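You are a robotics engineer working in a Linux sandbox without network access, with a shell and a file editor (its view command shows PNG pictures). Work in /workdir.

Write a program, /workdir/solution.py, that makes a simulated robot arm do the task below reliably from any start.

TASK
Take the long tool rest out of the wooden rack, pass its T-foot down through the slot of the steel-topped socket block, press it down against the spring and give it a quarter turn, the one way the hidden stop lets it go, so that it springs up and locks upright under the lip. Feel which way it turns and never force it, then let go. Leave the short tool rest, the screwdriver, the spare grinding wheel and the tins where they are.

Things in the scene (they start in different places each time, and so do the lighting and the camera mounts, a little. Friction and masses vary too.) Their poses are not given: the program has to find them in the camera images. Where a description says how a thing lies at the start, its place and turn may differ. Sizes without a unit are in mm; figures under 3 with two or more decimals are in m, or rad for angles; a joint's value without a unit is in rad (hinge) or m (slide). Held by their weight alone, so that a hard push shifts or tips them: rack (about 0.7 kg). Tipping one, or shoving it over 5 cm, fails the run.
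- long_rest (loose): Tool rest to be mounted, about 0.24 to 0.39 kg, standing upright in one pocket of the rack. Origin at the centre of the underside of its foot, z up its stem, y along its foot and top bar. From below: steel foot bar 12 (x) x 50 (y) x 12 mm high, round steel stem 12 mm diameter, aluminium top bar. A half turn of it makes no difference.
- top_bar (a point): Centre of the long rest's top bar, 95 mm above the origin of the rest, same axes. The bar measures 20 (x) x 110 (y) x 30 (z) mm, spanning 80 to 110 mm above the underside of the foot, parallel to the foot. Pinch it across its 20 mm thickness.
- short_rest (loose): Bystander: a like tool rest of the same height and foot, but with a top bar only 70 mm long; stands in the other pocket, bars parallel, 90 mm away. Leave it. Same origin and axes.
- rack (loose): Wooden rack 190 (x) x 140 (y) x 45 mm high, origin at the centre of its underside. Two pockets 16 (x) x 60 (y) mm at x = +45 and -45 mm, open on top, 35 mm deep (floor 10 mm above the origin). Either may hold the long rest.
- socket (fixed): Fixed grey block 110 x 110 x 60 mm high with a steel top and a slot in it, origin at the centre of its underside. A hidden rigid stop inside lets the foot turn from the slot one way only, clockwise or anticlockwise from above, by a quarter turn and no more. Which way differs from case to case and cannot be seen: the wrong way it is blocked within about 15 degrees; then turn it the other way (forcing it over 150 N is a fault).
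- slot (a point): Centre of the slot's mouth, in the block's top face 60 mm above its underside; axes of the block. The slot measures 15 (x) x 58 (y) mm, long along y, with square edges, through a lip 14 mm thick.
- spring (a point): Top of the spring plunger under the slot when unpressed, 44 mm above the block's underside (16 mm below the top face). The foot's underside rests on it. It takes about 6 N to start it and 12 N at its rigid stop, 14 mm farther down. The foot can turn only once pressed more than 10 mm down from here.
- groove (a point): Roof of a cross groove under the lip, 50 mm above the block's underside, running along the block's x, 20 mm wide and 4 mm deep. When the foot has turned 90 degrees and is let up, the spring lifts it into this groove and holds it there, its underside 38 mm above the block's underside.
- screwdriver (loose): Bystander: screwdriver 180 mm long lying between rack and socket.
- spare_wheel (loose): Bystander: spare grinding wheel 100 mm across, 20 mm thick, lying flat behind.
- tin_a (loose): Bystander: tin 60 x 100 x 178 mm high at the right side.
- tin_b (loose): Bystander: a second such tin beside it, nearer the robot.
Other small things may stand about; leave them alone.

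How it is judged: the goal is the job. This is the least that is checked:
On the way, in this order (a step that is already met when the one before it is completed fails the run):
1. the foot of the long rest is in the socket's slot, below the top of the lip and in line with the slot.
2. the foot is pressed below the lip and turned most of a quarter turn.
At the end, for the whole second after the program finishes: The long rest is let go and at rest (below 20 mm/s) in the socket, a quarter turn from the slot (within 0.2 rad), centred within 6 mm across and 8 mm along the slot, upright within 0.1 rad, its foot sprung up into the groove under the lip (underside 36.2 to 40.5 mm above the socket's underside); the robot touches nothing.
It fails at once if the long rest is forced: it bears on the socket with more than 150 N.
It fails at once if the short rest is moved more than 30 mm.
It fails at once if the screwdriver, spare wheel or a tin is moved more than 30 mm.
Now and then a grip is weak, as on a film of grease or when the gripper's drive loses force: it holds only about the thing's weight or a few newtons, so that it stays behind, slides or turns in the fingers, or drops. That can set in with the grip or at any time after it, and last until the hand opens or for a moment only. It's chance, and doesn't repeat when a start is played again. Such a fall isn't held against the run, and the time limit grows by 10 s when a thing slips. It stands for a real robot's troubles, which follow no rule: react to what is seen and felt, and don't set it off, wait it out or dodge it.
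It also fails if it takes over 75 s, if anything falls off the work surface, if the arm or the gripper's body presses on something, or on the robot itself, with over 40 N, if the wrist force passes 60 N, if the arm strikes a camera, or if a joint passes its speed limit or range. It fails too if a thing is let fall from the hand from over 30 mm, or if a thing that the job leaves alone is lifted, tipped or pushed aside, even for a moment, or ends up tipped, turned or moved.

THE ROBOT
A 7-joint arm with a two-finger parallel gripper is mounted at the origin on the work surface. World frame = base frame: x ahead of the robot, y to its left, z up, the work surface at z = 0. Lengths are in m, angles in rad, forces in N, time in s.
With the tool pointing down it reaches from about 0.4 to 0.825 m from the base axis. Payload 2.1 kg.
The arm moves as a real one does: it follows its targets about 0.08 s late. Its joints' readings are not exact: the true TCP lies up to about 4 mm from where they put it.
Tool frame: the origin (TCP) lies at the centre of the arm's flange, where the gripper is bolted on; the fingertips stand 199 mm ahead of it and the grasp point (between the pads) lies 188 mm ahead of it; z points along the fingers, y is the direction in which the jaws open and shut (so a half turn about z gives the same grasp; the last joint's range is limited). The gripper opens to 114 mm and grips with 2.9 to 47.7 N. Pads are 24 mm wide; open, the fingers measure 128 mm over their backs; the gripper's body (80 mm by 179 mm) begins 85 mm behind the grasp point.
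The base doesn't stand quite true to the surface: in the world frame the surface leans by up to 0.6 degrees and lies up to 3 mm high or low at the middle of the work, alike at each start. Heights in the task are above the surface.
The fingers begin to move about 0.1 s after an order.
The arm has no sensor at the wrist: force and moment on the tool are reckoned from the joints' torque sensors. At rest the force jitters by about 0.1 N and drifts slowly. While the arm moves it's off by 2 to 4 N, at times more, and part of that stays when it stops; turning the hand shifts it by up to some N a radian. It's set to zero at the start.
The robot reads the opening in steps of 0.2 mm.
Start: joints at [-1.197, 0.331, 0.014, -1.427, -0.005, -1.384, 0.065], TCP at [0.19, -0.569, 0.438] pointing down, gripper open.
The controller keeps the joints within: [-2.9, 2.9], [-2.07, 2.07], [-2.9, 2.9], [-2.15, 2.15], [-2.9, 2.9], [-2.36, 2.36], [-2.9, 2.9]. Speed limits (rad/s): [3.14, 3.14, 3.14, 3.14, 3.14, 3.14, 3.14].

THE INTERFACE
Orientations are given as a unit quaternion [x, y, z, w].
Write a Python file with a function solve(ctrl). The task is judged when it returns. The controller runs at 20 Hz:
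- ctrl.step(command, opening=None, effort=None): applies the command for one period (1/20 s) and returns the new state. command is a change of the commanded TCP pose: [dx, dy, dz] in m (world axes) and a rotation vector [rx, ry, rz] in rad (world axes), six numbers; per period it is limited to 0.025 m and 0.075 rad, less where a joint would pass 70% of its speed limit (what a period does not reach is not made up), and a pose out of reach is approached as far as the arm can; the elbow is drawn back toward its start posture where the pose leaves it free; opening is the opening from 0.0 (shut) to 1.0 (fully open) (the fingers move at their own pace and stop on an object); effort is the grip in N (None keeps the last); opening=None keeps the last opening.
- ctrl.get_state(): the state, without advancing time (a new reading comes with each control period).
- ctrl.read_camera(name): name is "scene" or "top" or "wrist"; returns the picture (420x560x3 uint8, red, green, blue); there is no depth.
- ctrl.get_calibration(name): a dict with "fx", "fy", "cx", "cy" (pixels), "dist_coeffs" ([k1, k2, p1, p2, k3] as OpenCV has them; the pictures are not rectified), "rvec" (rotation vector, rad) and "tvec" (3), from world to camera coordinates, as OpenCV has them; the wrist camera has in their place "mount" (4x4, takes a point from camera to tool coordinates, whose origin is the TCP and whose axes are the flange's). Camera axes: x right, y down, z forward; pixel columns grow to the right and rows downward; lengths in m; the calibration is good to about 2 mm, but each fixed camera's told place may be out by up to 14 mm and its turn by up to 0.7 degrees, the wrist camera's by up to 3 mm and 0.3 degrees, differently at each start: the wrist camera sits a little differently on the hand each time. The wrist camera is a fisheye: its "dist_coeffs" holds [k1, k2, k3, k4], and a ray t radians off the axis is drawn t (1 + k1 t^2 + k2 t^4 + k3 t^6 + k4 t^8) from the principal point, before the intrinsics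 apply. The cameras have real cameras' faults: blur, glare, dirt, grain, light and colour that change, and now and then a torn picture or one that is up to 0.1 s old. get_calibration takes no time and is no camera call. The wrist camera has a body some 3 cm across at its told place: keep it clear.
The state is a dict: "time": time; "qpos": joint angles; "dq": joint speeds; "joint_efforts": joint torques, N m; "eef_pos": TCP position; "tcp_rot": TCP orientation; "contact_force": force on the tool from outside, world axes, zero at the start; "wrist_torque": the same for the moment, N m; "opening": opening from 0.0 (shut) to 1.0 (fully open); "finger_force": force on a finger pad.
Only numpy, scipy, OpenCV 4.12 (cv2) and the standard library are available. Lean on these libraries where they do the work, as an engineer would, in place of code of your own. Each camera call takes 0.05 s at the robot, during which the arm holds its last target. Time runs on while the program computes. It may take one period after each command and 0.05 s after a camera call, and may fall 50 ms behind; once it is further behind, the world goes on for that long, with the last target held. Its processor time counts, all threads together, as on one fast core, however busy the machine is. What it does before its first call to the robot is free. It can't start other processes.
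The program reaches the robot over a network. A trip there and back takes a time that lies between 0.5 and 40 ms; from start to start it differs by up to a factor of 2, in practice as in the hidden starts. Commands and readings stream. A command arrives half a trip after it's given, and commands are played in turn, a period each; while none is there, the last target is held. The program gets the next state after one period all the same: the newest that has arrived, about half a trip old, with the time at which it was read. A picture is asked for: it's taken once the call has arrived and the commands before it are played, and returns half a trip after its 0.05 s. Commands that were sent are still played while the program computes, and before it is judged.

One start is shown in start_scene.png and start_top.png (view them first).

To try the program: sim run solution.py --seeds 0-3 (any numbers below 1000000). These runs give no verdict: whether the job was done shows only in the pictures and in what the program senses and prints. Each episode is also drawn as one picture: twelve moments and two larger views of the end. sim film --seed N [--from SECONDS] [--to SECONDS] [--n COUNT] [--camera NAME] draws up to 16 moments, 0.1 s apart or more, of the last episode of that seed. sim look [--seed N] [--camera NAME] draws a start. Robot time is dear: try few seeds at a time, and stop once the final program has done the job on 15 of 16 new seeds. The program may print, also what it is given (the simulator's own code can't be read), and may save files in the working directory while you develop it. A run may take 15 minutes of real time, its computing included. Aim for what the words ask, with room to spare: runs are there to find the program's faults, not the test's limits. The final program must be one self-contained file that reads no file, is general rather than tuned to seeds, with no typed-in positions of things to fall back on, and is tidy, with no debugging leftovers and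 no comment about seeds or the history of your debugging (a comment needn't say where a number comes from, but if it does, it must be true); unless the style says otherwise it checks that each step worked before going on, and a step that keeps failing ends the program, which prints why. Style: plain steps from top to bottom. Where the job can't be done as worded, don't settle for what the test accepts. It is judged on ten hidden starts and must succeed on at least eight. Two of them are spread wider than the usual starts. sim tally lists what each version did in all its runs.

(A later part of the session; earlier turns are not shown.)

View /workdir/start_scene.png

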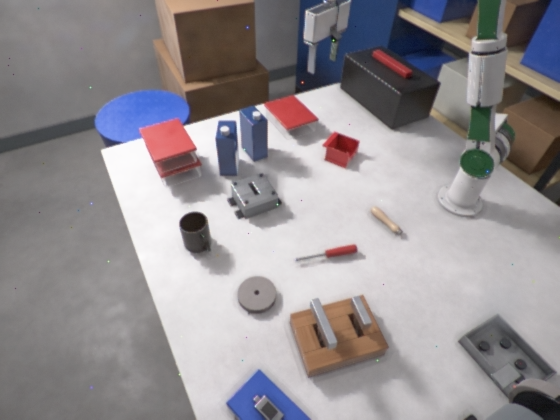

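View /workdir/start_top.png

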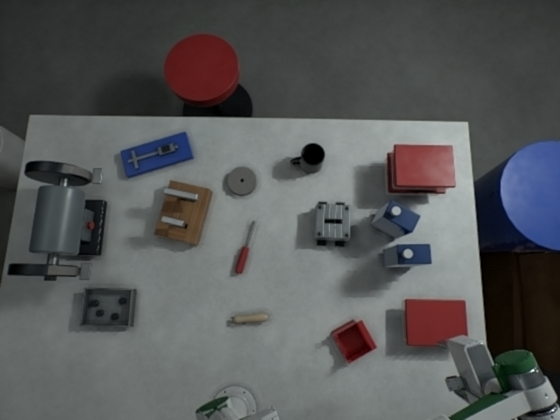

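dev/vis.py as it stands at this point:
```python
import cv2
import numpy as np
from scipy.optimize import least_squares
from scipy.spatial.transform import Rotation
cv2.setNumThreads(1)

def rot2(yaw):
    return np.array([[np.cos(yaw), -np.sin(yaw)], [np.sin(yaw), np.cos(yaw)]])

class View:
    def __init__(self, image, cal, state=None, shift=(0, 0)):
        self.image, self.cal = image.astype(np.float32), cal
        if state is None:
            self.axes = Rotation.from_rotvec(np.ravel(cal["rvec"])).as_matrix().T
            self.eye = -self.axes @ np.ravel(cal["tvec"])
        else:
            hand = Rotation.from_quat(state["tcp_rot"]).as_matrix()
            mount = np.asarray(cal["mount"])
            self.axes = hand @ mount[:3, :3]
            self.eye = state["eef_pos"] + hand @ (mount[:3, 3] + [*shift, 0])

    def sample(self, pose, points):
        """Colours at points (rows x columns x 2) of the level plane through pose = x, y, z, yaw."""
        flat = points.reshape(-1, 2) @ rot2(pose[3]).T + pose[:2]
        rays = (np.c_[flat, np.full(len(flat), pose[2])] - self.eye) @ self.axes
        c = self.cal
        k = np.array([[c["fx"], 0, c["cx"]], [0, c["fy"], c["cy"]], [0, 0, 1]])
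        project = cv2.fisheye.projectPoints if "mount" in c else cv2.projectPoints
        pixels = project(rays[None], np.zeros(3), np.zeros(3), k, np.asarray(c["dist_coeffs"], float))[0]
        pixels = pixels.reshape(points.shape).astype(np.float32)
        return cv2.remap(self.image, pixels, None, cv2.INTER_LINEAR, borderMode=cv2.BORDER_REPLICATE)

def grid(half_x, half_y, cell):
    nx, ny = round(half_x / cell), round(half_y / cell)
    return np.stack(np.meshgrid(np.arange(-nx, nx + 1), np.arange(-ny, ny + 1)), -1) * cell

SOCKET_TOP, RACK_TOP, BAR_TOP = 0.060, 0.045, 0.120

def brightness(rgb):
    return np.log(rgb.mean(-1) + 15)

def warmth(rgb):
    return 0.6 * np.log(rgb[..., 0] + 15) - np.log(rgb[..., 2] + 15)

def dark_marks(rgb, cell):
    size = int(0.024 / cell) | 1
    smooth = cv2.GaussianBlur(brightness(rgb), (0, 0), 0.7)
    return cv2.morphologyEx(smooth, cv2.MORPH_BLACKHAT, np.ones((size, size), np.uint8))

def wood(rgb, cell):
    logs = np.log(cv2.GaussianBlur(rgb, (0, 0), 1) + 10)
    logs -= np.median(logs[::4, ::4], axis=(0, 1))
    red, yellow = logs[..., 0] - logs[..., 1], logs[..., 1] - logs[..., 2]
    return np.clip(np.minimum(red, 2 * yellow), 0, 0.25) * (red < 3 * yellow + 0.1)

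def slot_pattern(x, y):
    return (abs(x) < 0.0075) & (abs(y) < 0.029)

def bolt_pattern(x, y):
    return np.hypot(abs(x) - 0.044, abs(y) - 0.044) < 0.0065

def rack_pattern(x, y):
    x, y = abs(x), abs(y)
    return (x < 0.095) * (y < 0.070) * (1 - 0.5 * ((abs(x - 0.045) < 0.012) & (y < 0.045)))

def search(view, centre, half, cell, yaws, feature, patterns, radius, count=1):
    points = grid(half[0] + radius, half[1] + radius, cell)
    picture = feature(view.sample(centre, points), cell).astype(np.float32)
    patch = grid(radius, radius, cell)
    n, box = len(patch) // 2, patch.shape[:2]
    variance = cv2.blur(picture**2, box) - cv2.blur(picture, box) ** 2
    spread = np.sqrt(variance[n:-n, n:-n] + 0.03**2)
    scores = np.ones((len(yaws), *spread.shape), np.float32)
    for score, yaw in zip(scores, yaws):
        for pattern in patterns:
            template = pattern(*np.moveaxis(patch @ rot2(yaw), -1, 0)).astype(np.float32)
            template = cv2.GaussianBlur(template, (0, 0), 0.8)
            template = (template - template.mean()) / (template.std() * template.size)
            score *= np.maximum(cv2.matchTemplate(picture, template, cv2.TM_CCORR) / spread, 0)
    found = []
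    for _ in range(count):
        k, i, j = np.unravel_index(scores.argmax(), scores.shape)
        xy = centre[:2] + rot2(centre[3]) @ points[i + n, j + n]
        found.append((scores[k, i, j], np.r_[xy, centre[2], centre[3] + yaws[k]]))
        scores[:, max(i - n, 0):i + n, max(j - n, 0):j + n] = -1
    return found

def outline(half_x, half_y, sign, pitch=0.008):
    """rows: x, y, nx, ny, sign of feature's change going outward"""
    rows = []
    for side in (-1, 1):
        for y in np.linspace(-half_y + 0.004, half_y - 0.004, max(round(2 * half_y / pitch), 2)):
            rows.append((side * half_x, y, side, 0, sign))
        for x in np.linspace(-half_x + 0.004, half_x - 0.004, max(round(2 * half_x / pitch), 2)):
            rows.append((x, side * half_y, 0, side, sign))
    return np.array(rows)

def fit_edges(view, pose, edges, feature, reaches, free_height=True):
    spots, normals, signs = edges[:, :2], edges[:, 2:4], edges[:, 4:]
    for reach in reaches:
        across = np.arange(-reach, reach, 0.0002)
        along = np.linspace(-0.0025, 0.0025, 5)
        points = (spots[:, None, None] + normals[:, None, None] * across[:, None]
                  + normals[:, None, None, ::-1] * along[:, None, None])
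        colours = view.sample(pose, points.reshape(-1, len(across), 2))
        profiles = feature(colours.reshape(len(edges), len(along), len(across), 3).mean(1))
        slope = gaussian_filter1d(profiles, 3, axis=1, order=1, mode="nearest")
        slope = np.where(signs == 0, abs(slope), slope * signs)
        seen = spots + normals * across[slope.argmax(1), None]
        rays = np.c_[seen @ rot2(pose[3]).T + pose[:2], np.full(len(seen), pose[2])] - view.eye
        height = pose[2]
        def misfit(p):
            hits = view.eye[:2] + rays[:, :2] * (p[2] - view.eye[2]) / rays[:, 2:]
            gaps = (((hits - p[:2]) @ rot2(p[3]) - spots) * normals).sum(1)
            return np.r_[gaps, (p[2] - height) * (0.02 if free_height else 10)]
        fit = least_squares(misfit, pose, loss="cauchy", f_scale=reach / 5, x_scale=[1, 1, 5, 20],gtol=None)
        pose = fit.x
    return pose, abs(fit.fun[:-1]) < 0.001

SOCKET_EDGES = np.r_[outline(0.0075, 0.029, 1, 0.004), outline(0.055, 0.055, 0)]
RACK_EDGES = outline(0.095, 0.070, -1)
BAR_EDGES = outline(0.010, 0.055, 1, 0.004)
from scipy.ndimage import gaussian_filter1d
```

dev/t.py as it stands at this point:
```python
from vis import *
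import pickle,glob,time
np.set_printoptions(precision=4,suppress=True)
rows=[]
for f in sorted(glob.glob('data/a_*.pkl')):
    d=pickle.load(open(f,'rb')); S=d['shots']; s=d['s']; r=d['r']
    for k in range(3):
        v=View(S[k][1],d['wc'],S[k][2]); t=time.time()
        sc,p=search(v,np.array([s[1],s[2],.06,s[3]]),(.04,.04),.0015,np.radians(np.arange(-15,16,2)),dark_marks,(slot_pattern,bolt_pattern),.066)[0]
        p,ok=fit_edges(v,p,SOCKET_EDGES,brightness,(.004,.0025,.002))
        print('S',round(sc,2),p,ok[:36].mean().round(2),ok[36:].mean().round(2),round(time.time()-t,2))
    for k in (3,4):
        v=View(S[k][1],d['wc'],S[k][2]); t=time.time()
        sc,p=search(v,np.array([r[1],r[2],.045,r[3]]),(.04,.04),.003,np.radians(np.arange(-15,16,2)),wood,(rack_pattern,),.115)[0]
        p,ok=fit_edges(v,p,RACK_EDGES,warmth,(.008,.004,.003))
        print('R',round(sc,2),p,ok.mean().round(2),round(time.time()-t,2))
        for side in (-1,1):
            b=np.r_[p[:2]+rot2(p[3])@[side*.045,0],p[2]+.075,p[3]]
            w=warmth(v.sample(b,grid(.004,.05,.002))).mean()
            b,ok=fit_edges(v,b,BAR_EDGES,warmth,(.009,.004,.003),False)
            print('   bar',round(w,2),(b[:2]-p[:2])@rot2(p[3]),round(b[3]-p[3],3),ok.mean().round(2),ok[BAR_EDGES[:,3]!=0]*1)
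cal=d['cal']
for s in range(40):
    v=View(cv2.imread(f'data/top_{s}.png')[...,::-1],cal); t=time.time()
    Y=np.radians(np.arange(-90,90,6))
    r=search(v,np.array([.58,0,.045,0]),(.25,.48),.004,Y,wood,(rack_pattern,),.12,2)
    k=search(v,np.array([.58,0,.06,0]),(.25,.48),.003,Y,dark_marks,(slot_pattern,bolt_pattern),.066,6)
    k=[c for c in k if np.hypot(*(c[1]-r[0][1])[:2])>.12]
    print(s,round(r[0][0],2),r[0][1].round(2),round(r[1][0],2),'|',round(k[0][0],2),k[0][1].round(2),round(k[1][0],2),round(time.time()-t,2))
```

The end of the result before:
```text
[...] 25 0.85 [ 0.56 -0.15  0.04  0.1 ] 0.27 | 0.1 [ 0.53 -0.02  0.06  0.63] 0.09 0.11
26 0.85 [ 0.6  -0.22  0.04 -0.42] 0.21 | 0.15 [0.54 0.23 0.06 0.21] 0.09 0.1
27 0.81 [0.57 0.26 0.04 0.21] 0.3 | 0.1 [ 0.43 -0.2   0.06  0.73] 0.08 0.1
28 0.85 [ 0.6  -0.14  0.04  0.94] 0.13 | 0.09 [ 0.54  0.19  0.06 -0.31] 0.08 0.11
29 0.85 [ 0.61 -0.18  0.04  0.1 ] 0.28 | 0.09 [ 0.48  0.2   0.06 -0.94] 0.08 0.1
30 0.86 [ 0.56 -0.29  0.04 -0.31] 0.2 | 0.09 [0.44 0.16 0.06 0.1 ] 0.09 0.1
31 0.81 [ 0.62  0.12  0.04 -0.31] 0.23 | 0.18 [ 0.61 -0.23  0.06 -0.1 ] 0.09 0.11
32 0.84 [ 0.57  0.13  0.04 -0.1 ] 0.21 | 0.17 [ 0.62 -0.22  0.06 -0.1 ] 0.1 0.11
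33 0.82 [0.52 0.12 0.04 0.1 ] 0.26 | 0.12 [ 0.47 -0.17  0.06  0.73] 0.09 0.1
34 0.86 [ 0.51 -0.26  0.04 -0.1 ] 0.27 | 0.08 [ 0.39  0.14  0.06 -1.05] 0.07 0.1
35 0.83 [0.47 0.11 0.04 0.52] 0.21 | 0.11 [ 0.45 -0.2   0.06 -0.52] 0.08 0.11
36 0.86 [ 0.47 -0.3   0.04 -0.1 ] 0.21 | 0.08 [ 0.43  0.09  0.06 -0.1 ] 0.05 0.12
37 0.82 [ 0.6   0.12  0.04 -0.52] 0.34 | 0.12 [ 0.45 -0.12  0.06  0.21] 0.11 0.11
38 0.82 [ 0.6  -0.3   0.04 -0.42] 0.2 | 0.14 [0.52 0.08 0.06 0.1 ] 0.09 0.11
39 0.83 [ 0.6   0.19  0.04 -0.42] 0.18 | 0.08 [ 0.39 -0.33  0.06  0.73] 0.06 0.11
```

```bash
cd /workdir; python3 - <<'E'
s=open('dev/vis.py').read()
a=s.index('def dark_marks'); b=s.index('def outline')
s=s[:a]+'''def darkness(rgb):
    return -brightness(rgb)

def wood(rgb):
    logs = np.log(cv2.GaussianBlur(rgb, (0, 0), 1) + 10)
    logs -= np.median(logs[::4, ::4], axis=(0, 1))
    red, yellow = logs[..., 0] - logs[..., 1], logs[..., 1] - logs[..., 2]
    return np.clip(np.minimum(red, 2 * yellow), 0, 0.25) * (red < 3 * yellow + 0.1)

def mirrored(pairs):
    return np.unique(np.concatenate([np.array(pairs) * [a, b] for a in (-1, 1) for b in (-1, 1)]), axis=0) / 1000

SOCKET_PAIRS = mirrored([[(0, y), (14, y)] for y in (0, 8, 16, 22)] + [[(0, 22), (0, 38)]]
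     + [[(44, 44), light] for light in ((32, 44), (44, 34), (34, 35), (20,44))])
RACK_PAIRS = mirrored([[(87, y), (105, y)] for y in (0, 30, 60)] + [[(x, 62), (x, 80)] for x in (0, 20, 70, 87)])

def search(view, centre, half, cell, yaws, feature, pairs, count=1):
    n = int(np.linalg.norm(pairs, axis=-1).max() / cell) + 2
    points = grid(half[0] + n * cell, half[1] + n * cell, cell)
    picture = cv2.GaussianBlur(feature(view.sample(centre, points)), (0, 0), 0.002 / cell)
    rows, cols = np.subtract(picture.shape, 2 * n)
    scores = np.zeros((len(yaws), rows, cols), np.float32)
    for score, yaw in zip(scores, yaws):
        for (a, b), (c, d) in np.rint(pairs @ rot2(yaw).T / cell).astype(int) + n:
            contrast = picture[b:b + rows, a:a + cols] - picture[d:d + rows, c:c + cols]
            score += contrast / (abs(contrast) + 0.06)
    found = []
    for _ in range(count):
        k, i, j = np.unravel_index(scores.argmax(), scores.shape)
        xy = centre[:2] + rot2(centre[3]) @ points[i + n, j + n]
        found.append((scores[k, i, j] / len(pairs), np.r_[xy, centre[2], centre[3] + yaws[k]]))
        scores[:, max(i - n, 0):i + n, max(j - n, 0):j + n] = 0
    return found

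'''+s[b:]
open('dev/vis.py','w').write(s)
s=open('dev/t.py').read().replace('dark_marks,(slot_pattern,bolt_pattern),.066','darkness,SOCKET_PAIRS').replace('(rack_pattern,),.115','RACK_PAIRS').replace('(rack_pattern,),.12','RACK_PAIRS').replace('.003,Y','.0025,Y')
open('dev/t.py','w').write(s)
E
python3 dev/t.py | grep -v bar
```

```text
S 0.93 [ 0.4295 -0.1631  0.0536 -0.1753] 1.0 0.77 0.03
S 0.93 [ 0.4291 -0.163   0.0539 -0.1746] 1.0 0.79 0.03
S 0.93 [ 0.4292 -0.1632  0.0545 -0.1821] 1.0 0.86 0.03
R 0.8 [ 0.5378  0.3349  0.0406 -0.11  ] 0.9 0.03
R 0.78 [ 0.5379  0.3351  0.0407 -0.1089] 0.88 0.02
S 0.92 [ 0.4638 -0.3317  0.0566  0.361 ] 1.0 0.84 0.02
S 0.91 [ 0.4636 -0.332   0.0567  0.361 ] 1.0 0.89 0.02
S 0.91 [ 0.4632 -0.3314  0.0548  0.3606] 1.0 0.8 0.02
R 0.8 [ 0.6167  0.3393  0.042  -0.0165] 0.96 0.02
R 0.8 [ 0.6166  0.3389  0.0419 -0.0173] 0.95 0.02
S 0.93 [ 0.5816  0.3104  0.0523 -0.3302] 1.0 0.75 0.02
S 0.93 [ 0.5813  0.3098  0.0525 -0.3289] 1.0 0.75 0.02
S 0.93 [ 0.5812  0.3108  0.0532 -0.3269] 1.0 0.77 0.02
R 0.78 [ 0.5086 -0.1066  0.0367 -0.1036] 0.94 0.02
R 0.76 [ 0.5084 -0.107   0.0372 -0.1044] 0.81 0.02
S 0.93 [ 0.616   0.111   0.0567 -0.3843] 1.0 0.89 0.02
S 0.93 [ 0.6159  0.1104  0.0564 -0.3859] 1.0 0.91 0.02
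S 0.92 [ 0.6162  0.11    0.0568 -0.3871] 1.0 0.93 0.02
R 0.79 [ 0.5252 -0.2523  0.0403 -0.033 ] 0.9 0.02
R 0.77 [ 0.5249 -0.2527  0.0401 -0.0333] 0.9 0.02
0 0.75 [ 0.53 -0.25  0.04 -0.1 ] 0.26 | 0.91 [ 0.62  0.11  0.06 -0.42] 0.65 0.16
1 0.71 [ 0.62  0.36  0.04 -0.1 ] 0.26 | 0.91 [ 0.46 -0.32  0.06  0.31] 0.6 0.16
2 0.74 [ 0.67 -0.19  0.04  0.  ] 0.28 | 0.94 [ 0.49  0.08  0.06 -0.31] 0.6 0.16
3 0.73 [ 0.53  0.1   0.04 -0.63] 0.25 | 0.93 [ 0.58 -0.16  0.06  0.1 ] 0.62 0.17
4 0.72 [ 0.49 -0.1   0.04 -0.1 ] 0.3 | 0.93 [ 0.55  0.32  0.06 -0.31] 0.53 0.16
5 0.72 [ 0.55  0.33  0.04 -0.1 ] 0.25 | 0.91 [ 0.44 -0.16  0.06 -0.21] 0.62 0.17
6 0.75 [ 0.48 -0.25  0.04  0.1 ] 0.29 | 0.94 [ 0.41  0.14  0.06 -0.1 ] 0.61 0.16
7 0.73 [0.51 0.14 0.04 0.31] 0.23 | 0.93 [ 0.49 -0.08  0.06 -0.21] 0.6 0.16
8 0.75 [ 0.51 -0.19  0.04 -0.42] 0.31 | 0.94 [0.55 0.23 0.06 0.21] 0.58 0.16
9 0.72 [0.5  0.22 0.04 0.1 ] 0.24 | 0.94 [ 0.42 -0.25  0.06  0.21] 0.66 0.16
10 0.75 [ 0.62 -0.2   0.04  0.42] 0.28 | 0.91 [ 0.63  0.16  0.06 -0.21] 0.63 0.17
11 0.49 [ 0.54 -0.23  0.04 -0.42] 0.24 | 0.9 [ 0.58  0.17  0.06 -0.31] 0.55 0.16
12 0.73 [ 0.61  0.24  0.04 -0.42] 0.25 | 0.92 [ 0.58 -0.22  0.06 -0.31] 0.62 0.16
13 0.74 [ 0.58  0.26  0.04 -0.52] 0.24 | 0.93 [ 0.53 -0.19  0.06 -0.21] 0.65 0.16
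14 0.7 [0.63 0.1  0.04 0.31] 0.25 | 0.93 [ 0.49 -0.23  0.06  0.31] 0.64 0.16
15 0.74 [ 0.62 -0.26  0.04  0.21] 0.24 | 0.93 [ 0.63  0.2   0.06 -0.31] 0.56 0.16
16 0.77 [0.52 0.14 0.04 0.21] 0.27 | 0.93 [ 0.43 -0.34  0.06 -0.21] 0.57 0.15
17 0.71 [ 0.52 -0.22  0.04 -0.31] 0.26 | 0.93 [ 0.51  0.07  0.06 -0.1 ] 0.62 0.16
18 0.7 [0.63 0.28 0.04 0.21] 0.25 | 0.94 [ 0.61 -0.22  0.06 -0.31] 0.67 0.16
19 0.7 [0.54 0.35 0.04 0.21] 0.25 | 0.93 [ 0.39 -0.16  0.06 -0.31] 0.52 0.17
20 0.73 [0.52 0.1  0.04 0.52] 0.27 | 0.93 [ 0.45 -0.24  0.06  0.  ] 0.59 0.16
21 0.77 [ 0.52 -0.05  0.04 -0.52] 0.25 | 0.93 [ 0.68  0.24  0.06 -0.31] 0.73 0.17
22 0.74 [0.64 0.14 0.04 0.21] 0.27 | 0.92 [ 0.57 -0.17  0.06  0.1 ] 0.64 0.17
23 0.68 [ 0.61 -0.28  0.04 -0.21] 0.29 | 0.94 [ 0.51  0.13  0.06 -0.31] 0.61 0.16
24 0.76 [ 0.55  0.13  0.04 -0.1 ] 0.26 | 0.94 [ 0.48 -0.26  0.06  0.  ] 0.62 0.16
25 0.72 [ 0.56 -0.15  0.04  0.1 ] 0.25 | 0.93 [ 0.48  0.1   0.06 -0.1 ] 0.6 0.15
26 0.74 [ 0.59 -0.22  0.04 -0.42] 0.27 | 0.91 [0.53 0.24 0.06 0.21] 0.63 0.15
27 0.75 [0.57 0.26 0.04 0.21] 0.26 | 0.93 [ 0.49 -0.18  0.06 -0.21] 0.64 0.15
28 0.75 [ 0.59 -0.14  0.04  0.94] 0.25 | 0.93 [ 0.54  0.19  0.06 -0.31] 0.61 0.15
29 0.76 [ 0.61 -0.18  0.04  0.1 ] 0.28 | 0.94 [ 0.4   0.19  0.06 -0.21] 0.57 0.15
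30 0.77 [ 0.56 -0.29  0.04 -0.31] 0.27 | 0.94 [0.44 0.16 0.06 0.1 ] 0.57 0.15
31 0.73 [ 0.62  0.12  0.04 -0.31] 0.24 | 0.93 [ 0.61 -0.23  0.06 -0.1 ] 0.68 0.15
32 0.75 [ 0.57  0.13  0.04 -0.1 ] 0.24 | 0.9 [ 0.62 -0.22  0.06 -0.1 ] 0.63 0.16
33 0.76 [0.52 0.12 0.04 0.1 ] 0.26 | 0.94 [ 0.53 -0.15  0.06 -0.21] 0.64 0.24
34 0.76 [ 0.51 -0.26  0.04 -0.1 ] 0.28 | 0.93 [0.47 0.18 0.06 0.  ] 0.58 0.23
35 0.77 [0.47 0.11 0.04 0.52] 0.26 | 0.93 [ 0.38 -0.2   0.06  0.42] 0.61 0.19
36 0.73 [ 0.46 -0.3   0.04 -0.1 ] 0.24 | 0.93 [ 0.43  0.09  0.06 -0.1 ] 0.58 0.17
37 0.74 [ 0.6   0.12  0.04 -0.52] 0.28 | 0.93 [ 0.45 -0.12  0.06  0.21] 0.68 0.23
38 0.73 [ 0.59 -0.29  0.04 -0.42] 0.23 | 0.93 [0.52 0.08 0.06 0.1 ] 0.64 0.2
39 0.73 [ 0.6   0.19  0.04 -0.42] 0.26 | 0.8 [ 0.46 -0.3   0.06 -0.21] 0.61 0.21
```

```bash
cd /workdir; cat > dev/body1.py <<'E'

def down(yaw): return Rotation.from_euler("z", yaw) * Rotation.from_euler("x", np.pi)
def wrap(a, period=2*np.pi): return (a + period/2) % period - period/2
class Arm:
    def __init__(s, ctrl):
        s.ctrl=ctrl; s.state=ctrl.get_state(); s.pos=s.state['eef_pos'].copy()
        s.yaw=Rotation.from_quat(s.state['tcp_rot']).as_euler('xyz')[2]
        s.cal=ctrl.get_calibration('wrist'); s.shift=np.zeros(2)
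    def step(s,d=(0,0,0),turn=0,**k):
        s.pos=s.pos+d; s.yaw+=turn; s.state=s.ctrl.step(np.r_[d,0,0,turn],**k)
    def wait(s,n):
        for _ in range(n): s.step()
    def move(s,pos,yaw=None):
        d=np.array(pos)-s.pos; w=0 if yaw is None else yaw-s.yaw
        n=int(max(np.linalg.norm(d)/.018,abs(w)/.06)*1.57)+5
        for k in np.diff((1-np.cos(np.linspace(0,np.pi,n+1)))/2): s.step(d*k,w*k)
    def settle(s):
        s.wait(6)
        e=s.pos-s.state['eef_pos']; r=(down(s.yaw)*Rotation.from_quat(s.state['tcp_rot']).inv()).as_rotvec()
        print('trim',e*1000,r*1000)
        s.state=s.ctrl.step(np.r_[e,r]); s.wait(5)
    def view(s):
        im=s.ctrl.read_camera('wrist'); s.state=s.ctrl.get_state(); return View(im,s.cal,s.state,s.shift)
    def feel(s,n=4):
        o=[]
        for _ in range(n): s.step(); o.append(np.r_[s.state['contact_force'],s.state['wrist_torque']])
        return np.mean(o,0)
def see_socket(v,g):
    sc,p=search(v,g,(.04,.04),.0015,np.radians(np.arange(-15,16,2)),darkness,SOCKET_PAIRS)[0]
    p,ok=fit_edges(v,p,SOCKET_EDGES,brightness,(.004,.0025,.002)); print('sock',sc,p,ok.mean()); return p
def solve(ctrl):
    np.set_printoptions(precision=4,suppress=True)
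    arm=Arm(ctrl)
    v=View(ctrl.read_camera('top'),ctrl.get_calibration('top')); Y=np.radians(np.arange(-90,90,6))
    rack=search(v,np.array([.58,0,.045,0]),(.25,.48),.004,Y,wood,RACK_PAIRS)[0][1]
    sock=search(v,np.array([.58,0,.06,0]),(.25,.48),.0025,Y,darkness,SOCKET_PAIRS)[0][1]
    az=np.arctan2(sock[1],sock[0])+.12
    sock[3]=az+wrap(sock[3]+np.pi/2-az,np.pi)-np.pi/2
    rack[3]=sock[3]+wrap(rack[3]-sock[3],np.pi)
    h=sock[3]+np.pi/2; h1=h-np.sign(h-az)*np.pi/2
    arm.move([*sock[:2],.41],h1); arm.settle(); a=see_socket(arm.view(),sock)
    arm.move([*a[:2],.41],a[3]+np.pi/2); arm.settle(); b=see_socket(arm.view(),a)
    F=np.diag([1,-1]); arm.shift=np.linalg.solve((rot2(h1)-rot2(arm.yaw))@F,(b-a)[:2]); print('shift',arm.shift*1000)
    sock=see_socket(arm.view(),b)
    arm.move([*rack[:2],.42],rack[3]+np.pi/2); arm.wait(6); v=arm.view()
    sc,rack=search(v,rack,(.04,.04),.003,np.radians(np.arange(-15,16,2)),wood,RACK_PAIRS)[0]
    rack,ok=fit_edges(v,rack,RACK_EDGES,warmth,(.008,.004,.003)); print('rack',sc,rack,ok.mean())
    bars=[np.r_[rack[:2]+rot2(rack[3])@[k*.045,0],rack[2]+.075,rack[3]] for k in (-1,1)]
    w=[warmth(v.sample(b,grid(.004,.004,.001)+[0,.045])).mean() for b in bars]; print(w)
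    bar=bars[np.argmin(w)]
    arm.move([*(bar[:2]+rot2(bar[3])@[0,-.02]),.40],bar[3]+np.pi/2); arm.settle()
    E=BAR_EDGES[BAR_EDGES[:,1]>-.02]
    bar,ok=fit_edges(arm.view(),bar,E,warmth,(.008,.004,.003),False); print('bar',bar,ok.mean())
    arm.step(opening=.45,effort=47)
    arm.move([*bar[:2],bar[2]+.215],bar[3]+np.pi/2); arm.settle(); arm.view()
    arm.move([*bar[:2],bar[2]+.167]); arm.wait(4); arm.view()
    arm.step(opening=0); arm.wait(16); print('grip',arm.state['opening']*114,arm.state['finger_force']); arm.view()
    arm.move(arm.pos+[0,0,.045]); arm.wait(4); arm.view()
    arm.move([*bar[:2],.42]); arm.move([*sock[:2],.42],sock[3]+np.pi/2)
    z0=sock[2]+.277
    arm.move([*sock[:2],z0+.012]); arm.settle(); arm.view(); f0=arm.feel()
    print('descend',arm.state['time'],z0)
    while arm.pos[2]>z0-.045 and arm.state['contact_force'][2]-f0[2]<24: arm.step([0,0,-.0004])
    arm.wait(5); print('depth',z0-arm.state['eef_pos'][2]); arm.view()
    if z0-arm.state['eef_pos'][2]<.02: return
    while arm.state['contact_force'][2]-f0[2]>14: arm.step([0,0,.0002])
    arm.wait(5); y0=arm.yaw
    sg=np.sign(arm.state['qpos'][6])
    for d in (sg,-sg):
        t0=arm.feel()[5]; print('turn',d,arm.state['time'])
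        while d*(arm.yaw-y0)<1.7 and -d*(arm.state['wrist_torque'][2]-t0)<.7 and abs(arm.state['qpos'][6])<2.8: arm.step(turn=d*.015)
        arm.wait(4); print('turned',arm.yaw-y0); arm.view()
        if d*(arm.yaw-y0)>.6: break
        arm.move(arm.pos,y0)
    if d*(arm.yaw-y0)>1.5: arm.move(arm.pos,y0+d*np.pi/2)
    arm.wait(4); f1=arm.feel()
    while arm.state['contact_force'][2]-f1[2]>-25 and arm.pos[2]<z0: arm.step([0,0,.0003])
    arm.wait(4)
    arm.move(arm.pos-[0,0,.001]); arm.step(opening=.45); arm.wait(12); arm.view()
    arm.move(arm.pos+[0,0,.07]); arm.wait(5); arm.view()
E
cat > dev/rec.py <<'E'

_solve=solve
def solve(ctrl):
    import pickle, zlib
    log=[];shots=[]
    class C:
        def step(s,c,opening=None,effort=None):
            st=ctrl.step(c,opening,effort); log.append(dict(st,cmd=np.array(c,float),op=opening)); return st
        def get_state(s): return ctrl.get_state()
        def get_calibration(s,n): return ctrl.get_calibration(n)
        def read_camera(s,n):
            im=ctrl.read_camera(n); shots.append((n,im,ctrl.get_state())); return im
    cals={n:ctrl.get_calibration(n) for n in ('top','scene','wrist')}
    tag='%04d'%(zlib.crc32(np.asarray(cals['top']['tvec']).tobytes())%10000); print('tag',tag)
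    try: _solve(C())
    finally: pickle.dump(dict(log=log,shots=shots,cals=cals),open(f'/workdir/data/r_{tag}.pkl','wb'))
E
cat dev/vis.py dev/body1.py dev/rec.py > dev/p2.py; sim run dev/p2.py --seeds 0-1
```

```text
seed 0: ran (41.65 s, 0.16 s of it while the program computed)
  peaks (forces smoothed over 0.04 s; joint_speed as a share of its limit): {'wrist_N': 21.59, 'joint_speed': 0.34}
  printed:
    tag 3079
    trim [ 2.3804  0.5118 -0.2161] [ 0.6473 -0.1934  3.2962]
    sock 0.93065697 [ 0.6124  0.1136  0.0552 -0.3829] 0.9239130434782609
    trim [-0.0137 -0.3782  0.7313] [-0.1139 -1.753  -2.348 ]
    sock 0.9283685 [ 0.6166  0.1108  0.0574 -0.3823] 0.9239130434782609
    shift [ 2.8684 -2.0502]
    sock 0.92766374 [ 0.6157  0.1144  0.0573 -0.3821] 0.9130434782608695
    rack 0.7901922 [ 0.5232 -0.2495  0.0403 -0.0327] 0.9047619047619048
    [np.float32(-1.371922), np.float32(-2.0868254)]
    trim [ 0.3636  1.4016 -0.3021] [-0.3507  1.1521  2.8615]
    bar [ 0.5691 -0.2531  0.1153 -0.0571] 0.9534883720930233
    trim [-0.6415 -1.6653 -1.2447] [ 0.4787  1.0436 -1.7114]
    grip 19.916364276906815 46.97167754173279
    trim [-0.1895  0.1522  0.1768] [-1.3939  1.5461  0.9082]
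    descend 18.4833 0.3343425526505107
    depth 0.03228131143247437
    turn -1.0 27.3417
    turned -0.2699999999999989
    turn 1.0 29.3
    turned 1.710000000000002
seed 1: ran (42.81 s, 0.15 s of it while the program computed)
  peaks (forces smoothed over 0.04 s; joint_speed as a share of its limit): {'wrist_N': 21.44, 'joint_speed': 0.34}
  printed:
    tag 9551
    trim [ 2.5489  0.275  -0.1411] [ 0.392  -0.0847  2.0901]
    sock 0.91728485 [ 0.4628 -0.3332  0.0571 -2.7794] 0.8695652173913043
    trim [-0.4239 -0.3004  0.048 ] [0.1376 0.5863 2.6371]
    sock 0.9139392 [ 0.4639 -0.3319  0.0566 -2.7815] 0.8695652173913043
    shift [1.1834 0.3073]
    sock 0.9138002 [ 0.464  -0.3331  0.0568 -2.7818] 0.8913043478260869
    rack 0.80353385 [ 0.6166  0.3379  0.0421 -3.1589] 0.9642857142857143
    [np.float32(-1.3607926), np.float32(-1.8783573)]
    trim [-0.5034  0.8347  0.3076] [ 1.5548 -1.4821 -2.9221]
    bar [ 0.5707  0.3382  0.1171 -3.1486] 0.8372093023255814
    trim [ 0.2435  0.7436 -0.9577] [-1.7417  1.7925  2.9178]
    grip 19.916364276906815 46.991581320762634
    trim [-0.6583 -1.3626  1.4902] [ 0.6839 -0.219  -3.3986]
    descend 19.4583 0.33376348295800967
    depth 0.03330529389640663
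    turn 1.0 28.3667
    turned 0.2699999999999987
    turn -1.0 30.325
    turned -1.7100000000000026
seed 0 drawn, picture: /workdir/pics/film_7_0.png
seed 1 drawn, picture: /workdir/pics/film_7_1.png
2 run
```

View /workdir/pics/film_7_0.png

```bash
cd /workdir; cat > dev/plot.py <<'E'
import pickle,sys,cv2,numpy as np
from scipy.spatial.transform import Rotation as R
d=pickle.load(open(f'data/r_{sys.argv[1]}.pkl','rb')); L=d['log']
t0,t1=float(sys.argv[2]),float(sys.argv[3])
g=lambda k:np.array([s[k] for s in L]); t=g('time'); m=(t>=t0)&(t<=t1)
cmd=np.cumsum(g('cmd'),0); yaw=np.unwrap(R.from_quat(g('tcp_rot')).as_euler('xyz')[:,2]); P=g('eef_pos')
i0=np.argmax(m)
pan=[('z mm, cmd',[P[:,2]*1e3,(cmd[:,2]-cmd[i0,2]+P[i0,2])*1e3]),('Fz',[g('contact_force')[:,2]]),('Fxy',list((g('contact_force')[:,:2]-g('contact_force')[i0,:2]).T)),('yaw',[yaw,cmd[:,5]-cmd[i0,5]+yaw[i0]]),('Mz, -tau7',[g('wrist_torque')[:,2],g('joint_efforts')[:,6]]),('open, ff',[g('opening')*114,g('finger_force')/2]),('xy',list((P[:,:2]-P[i0,:2]).T*1e3))]
W,H=1600,190; im=np.full((H*len(pan),W,3),255,'u1')
for i,(n,ys) in enumerate(pan):
    lo=min(y[m].min() for y in ys); hi=max(y[m].max() for y in ys)+1e-6
    Y=lambda v:(i*H+H-10-(v-lo)/(hi-lo)*(H-20)); X=lambda v:70+(v-t0)/(t1-t0)*(W-80)
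    for v in np.linspace(lo,hi,6): cv2.line(im,(70,int(Y(v))),(W,int(Y(v))),(225,)*3); cv2.putText(im,'%.2f'%v,(0,int(Y(v))+4),0,.4,(0,0,0))
    for v in range(int(t0)+1,int(t1)+1): cv2.line(im,(int(X(v)),i*H),(int(X(v)),i*H+H),(225,)*3); cv2.putText(im,str(v),(int(X(v)),i*H+H-2),0,.35,(0,0,0))
    for y,c in zip(ys,[(200,0,0),(0,0,220)]): cv2.polylines(im,[np.c_[X(t[m]),Y(y[m])].astype('i4')],False,c,1,cv2.LINE_AA)
    cv2.putText(im,n,(80,i*H+20),0,.6,(0,120,0))
cv2.imwrite(f'/tmp/p_{sys.argv[1]}.png',im)
S=[s for s in d['shots'] if s[0]=='wrist' ][-12:]
I=[cv2.putText(np.ascontiguousarray(s[1][40:360,80:480,::-1]),'%.1f'%s[2]['time'],(5,20),0,.6,(0,255,0)) for s in S]; I+=[I[0]*0]*(12-len(I))
cv2.imwrite(f'/tmp/s_{sys.argv[1]}.png',np.vstack([np.hstack(I[k:k+4]) for k in (0,4,8)]))
E
python3 dev/plot.py 3079 18.3 40; python3 dev/plot.py 9551 19.3 41
```

View /tmp/p_3079.png

View /tmp/p_9551.png

View /tmp/s_9551.png

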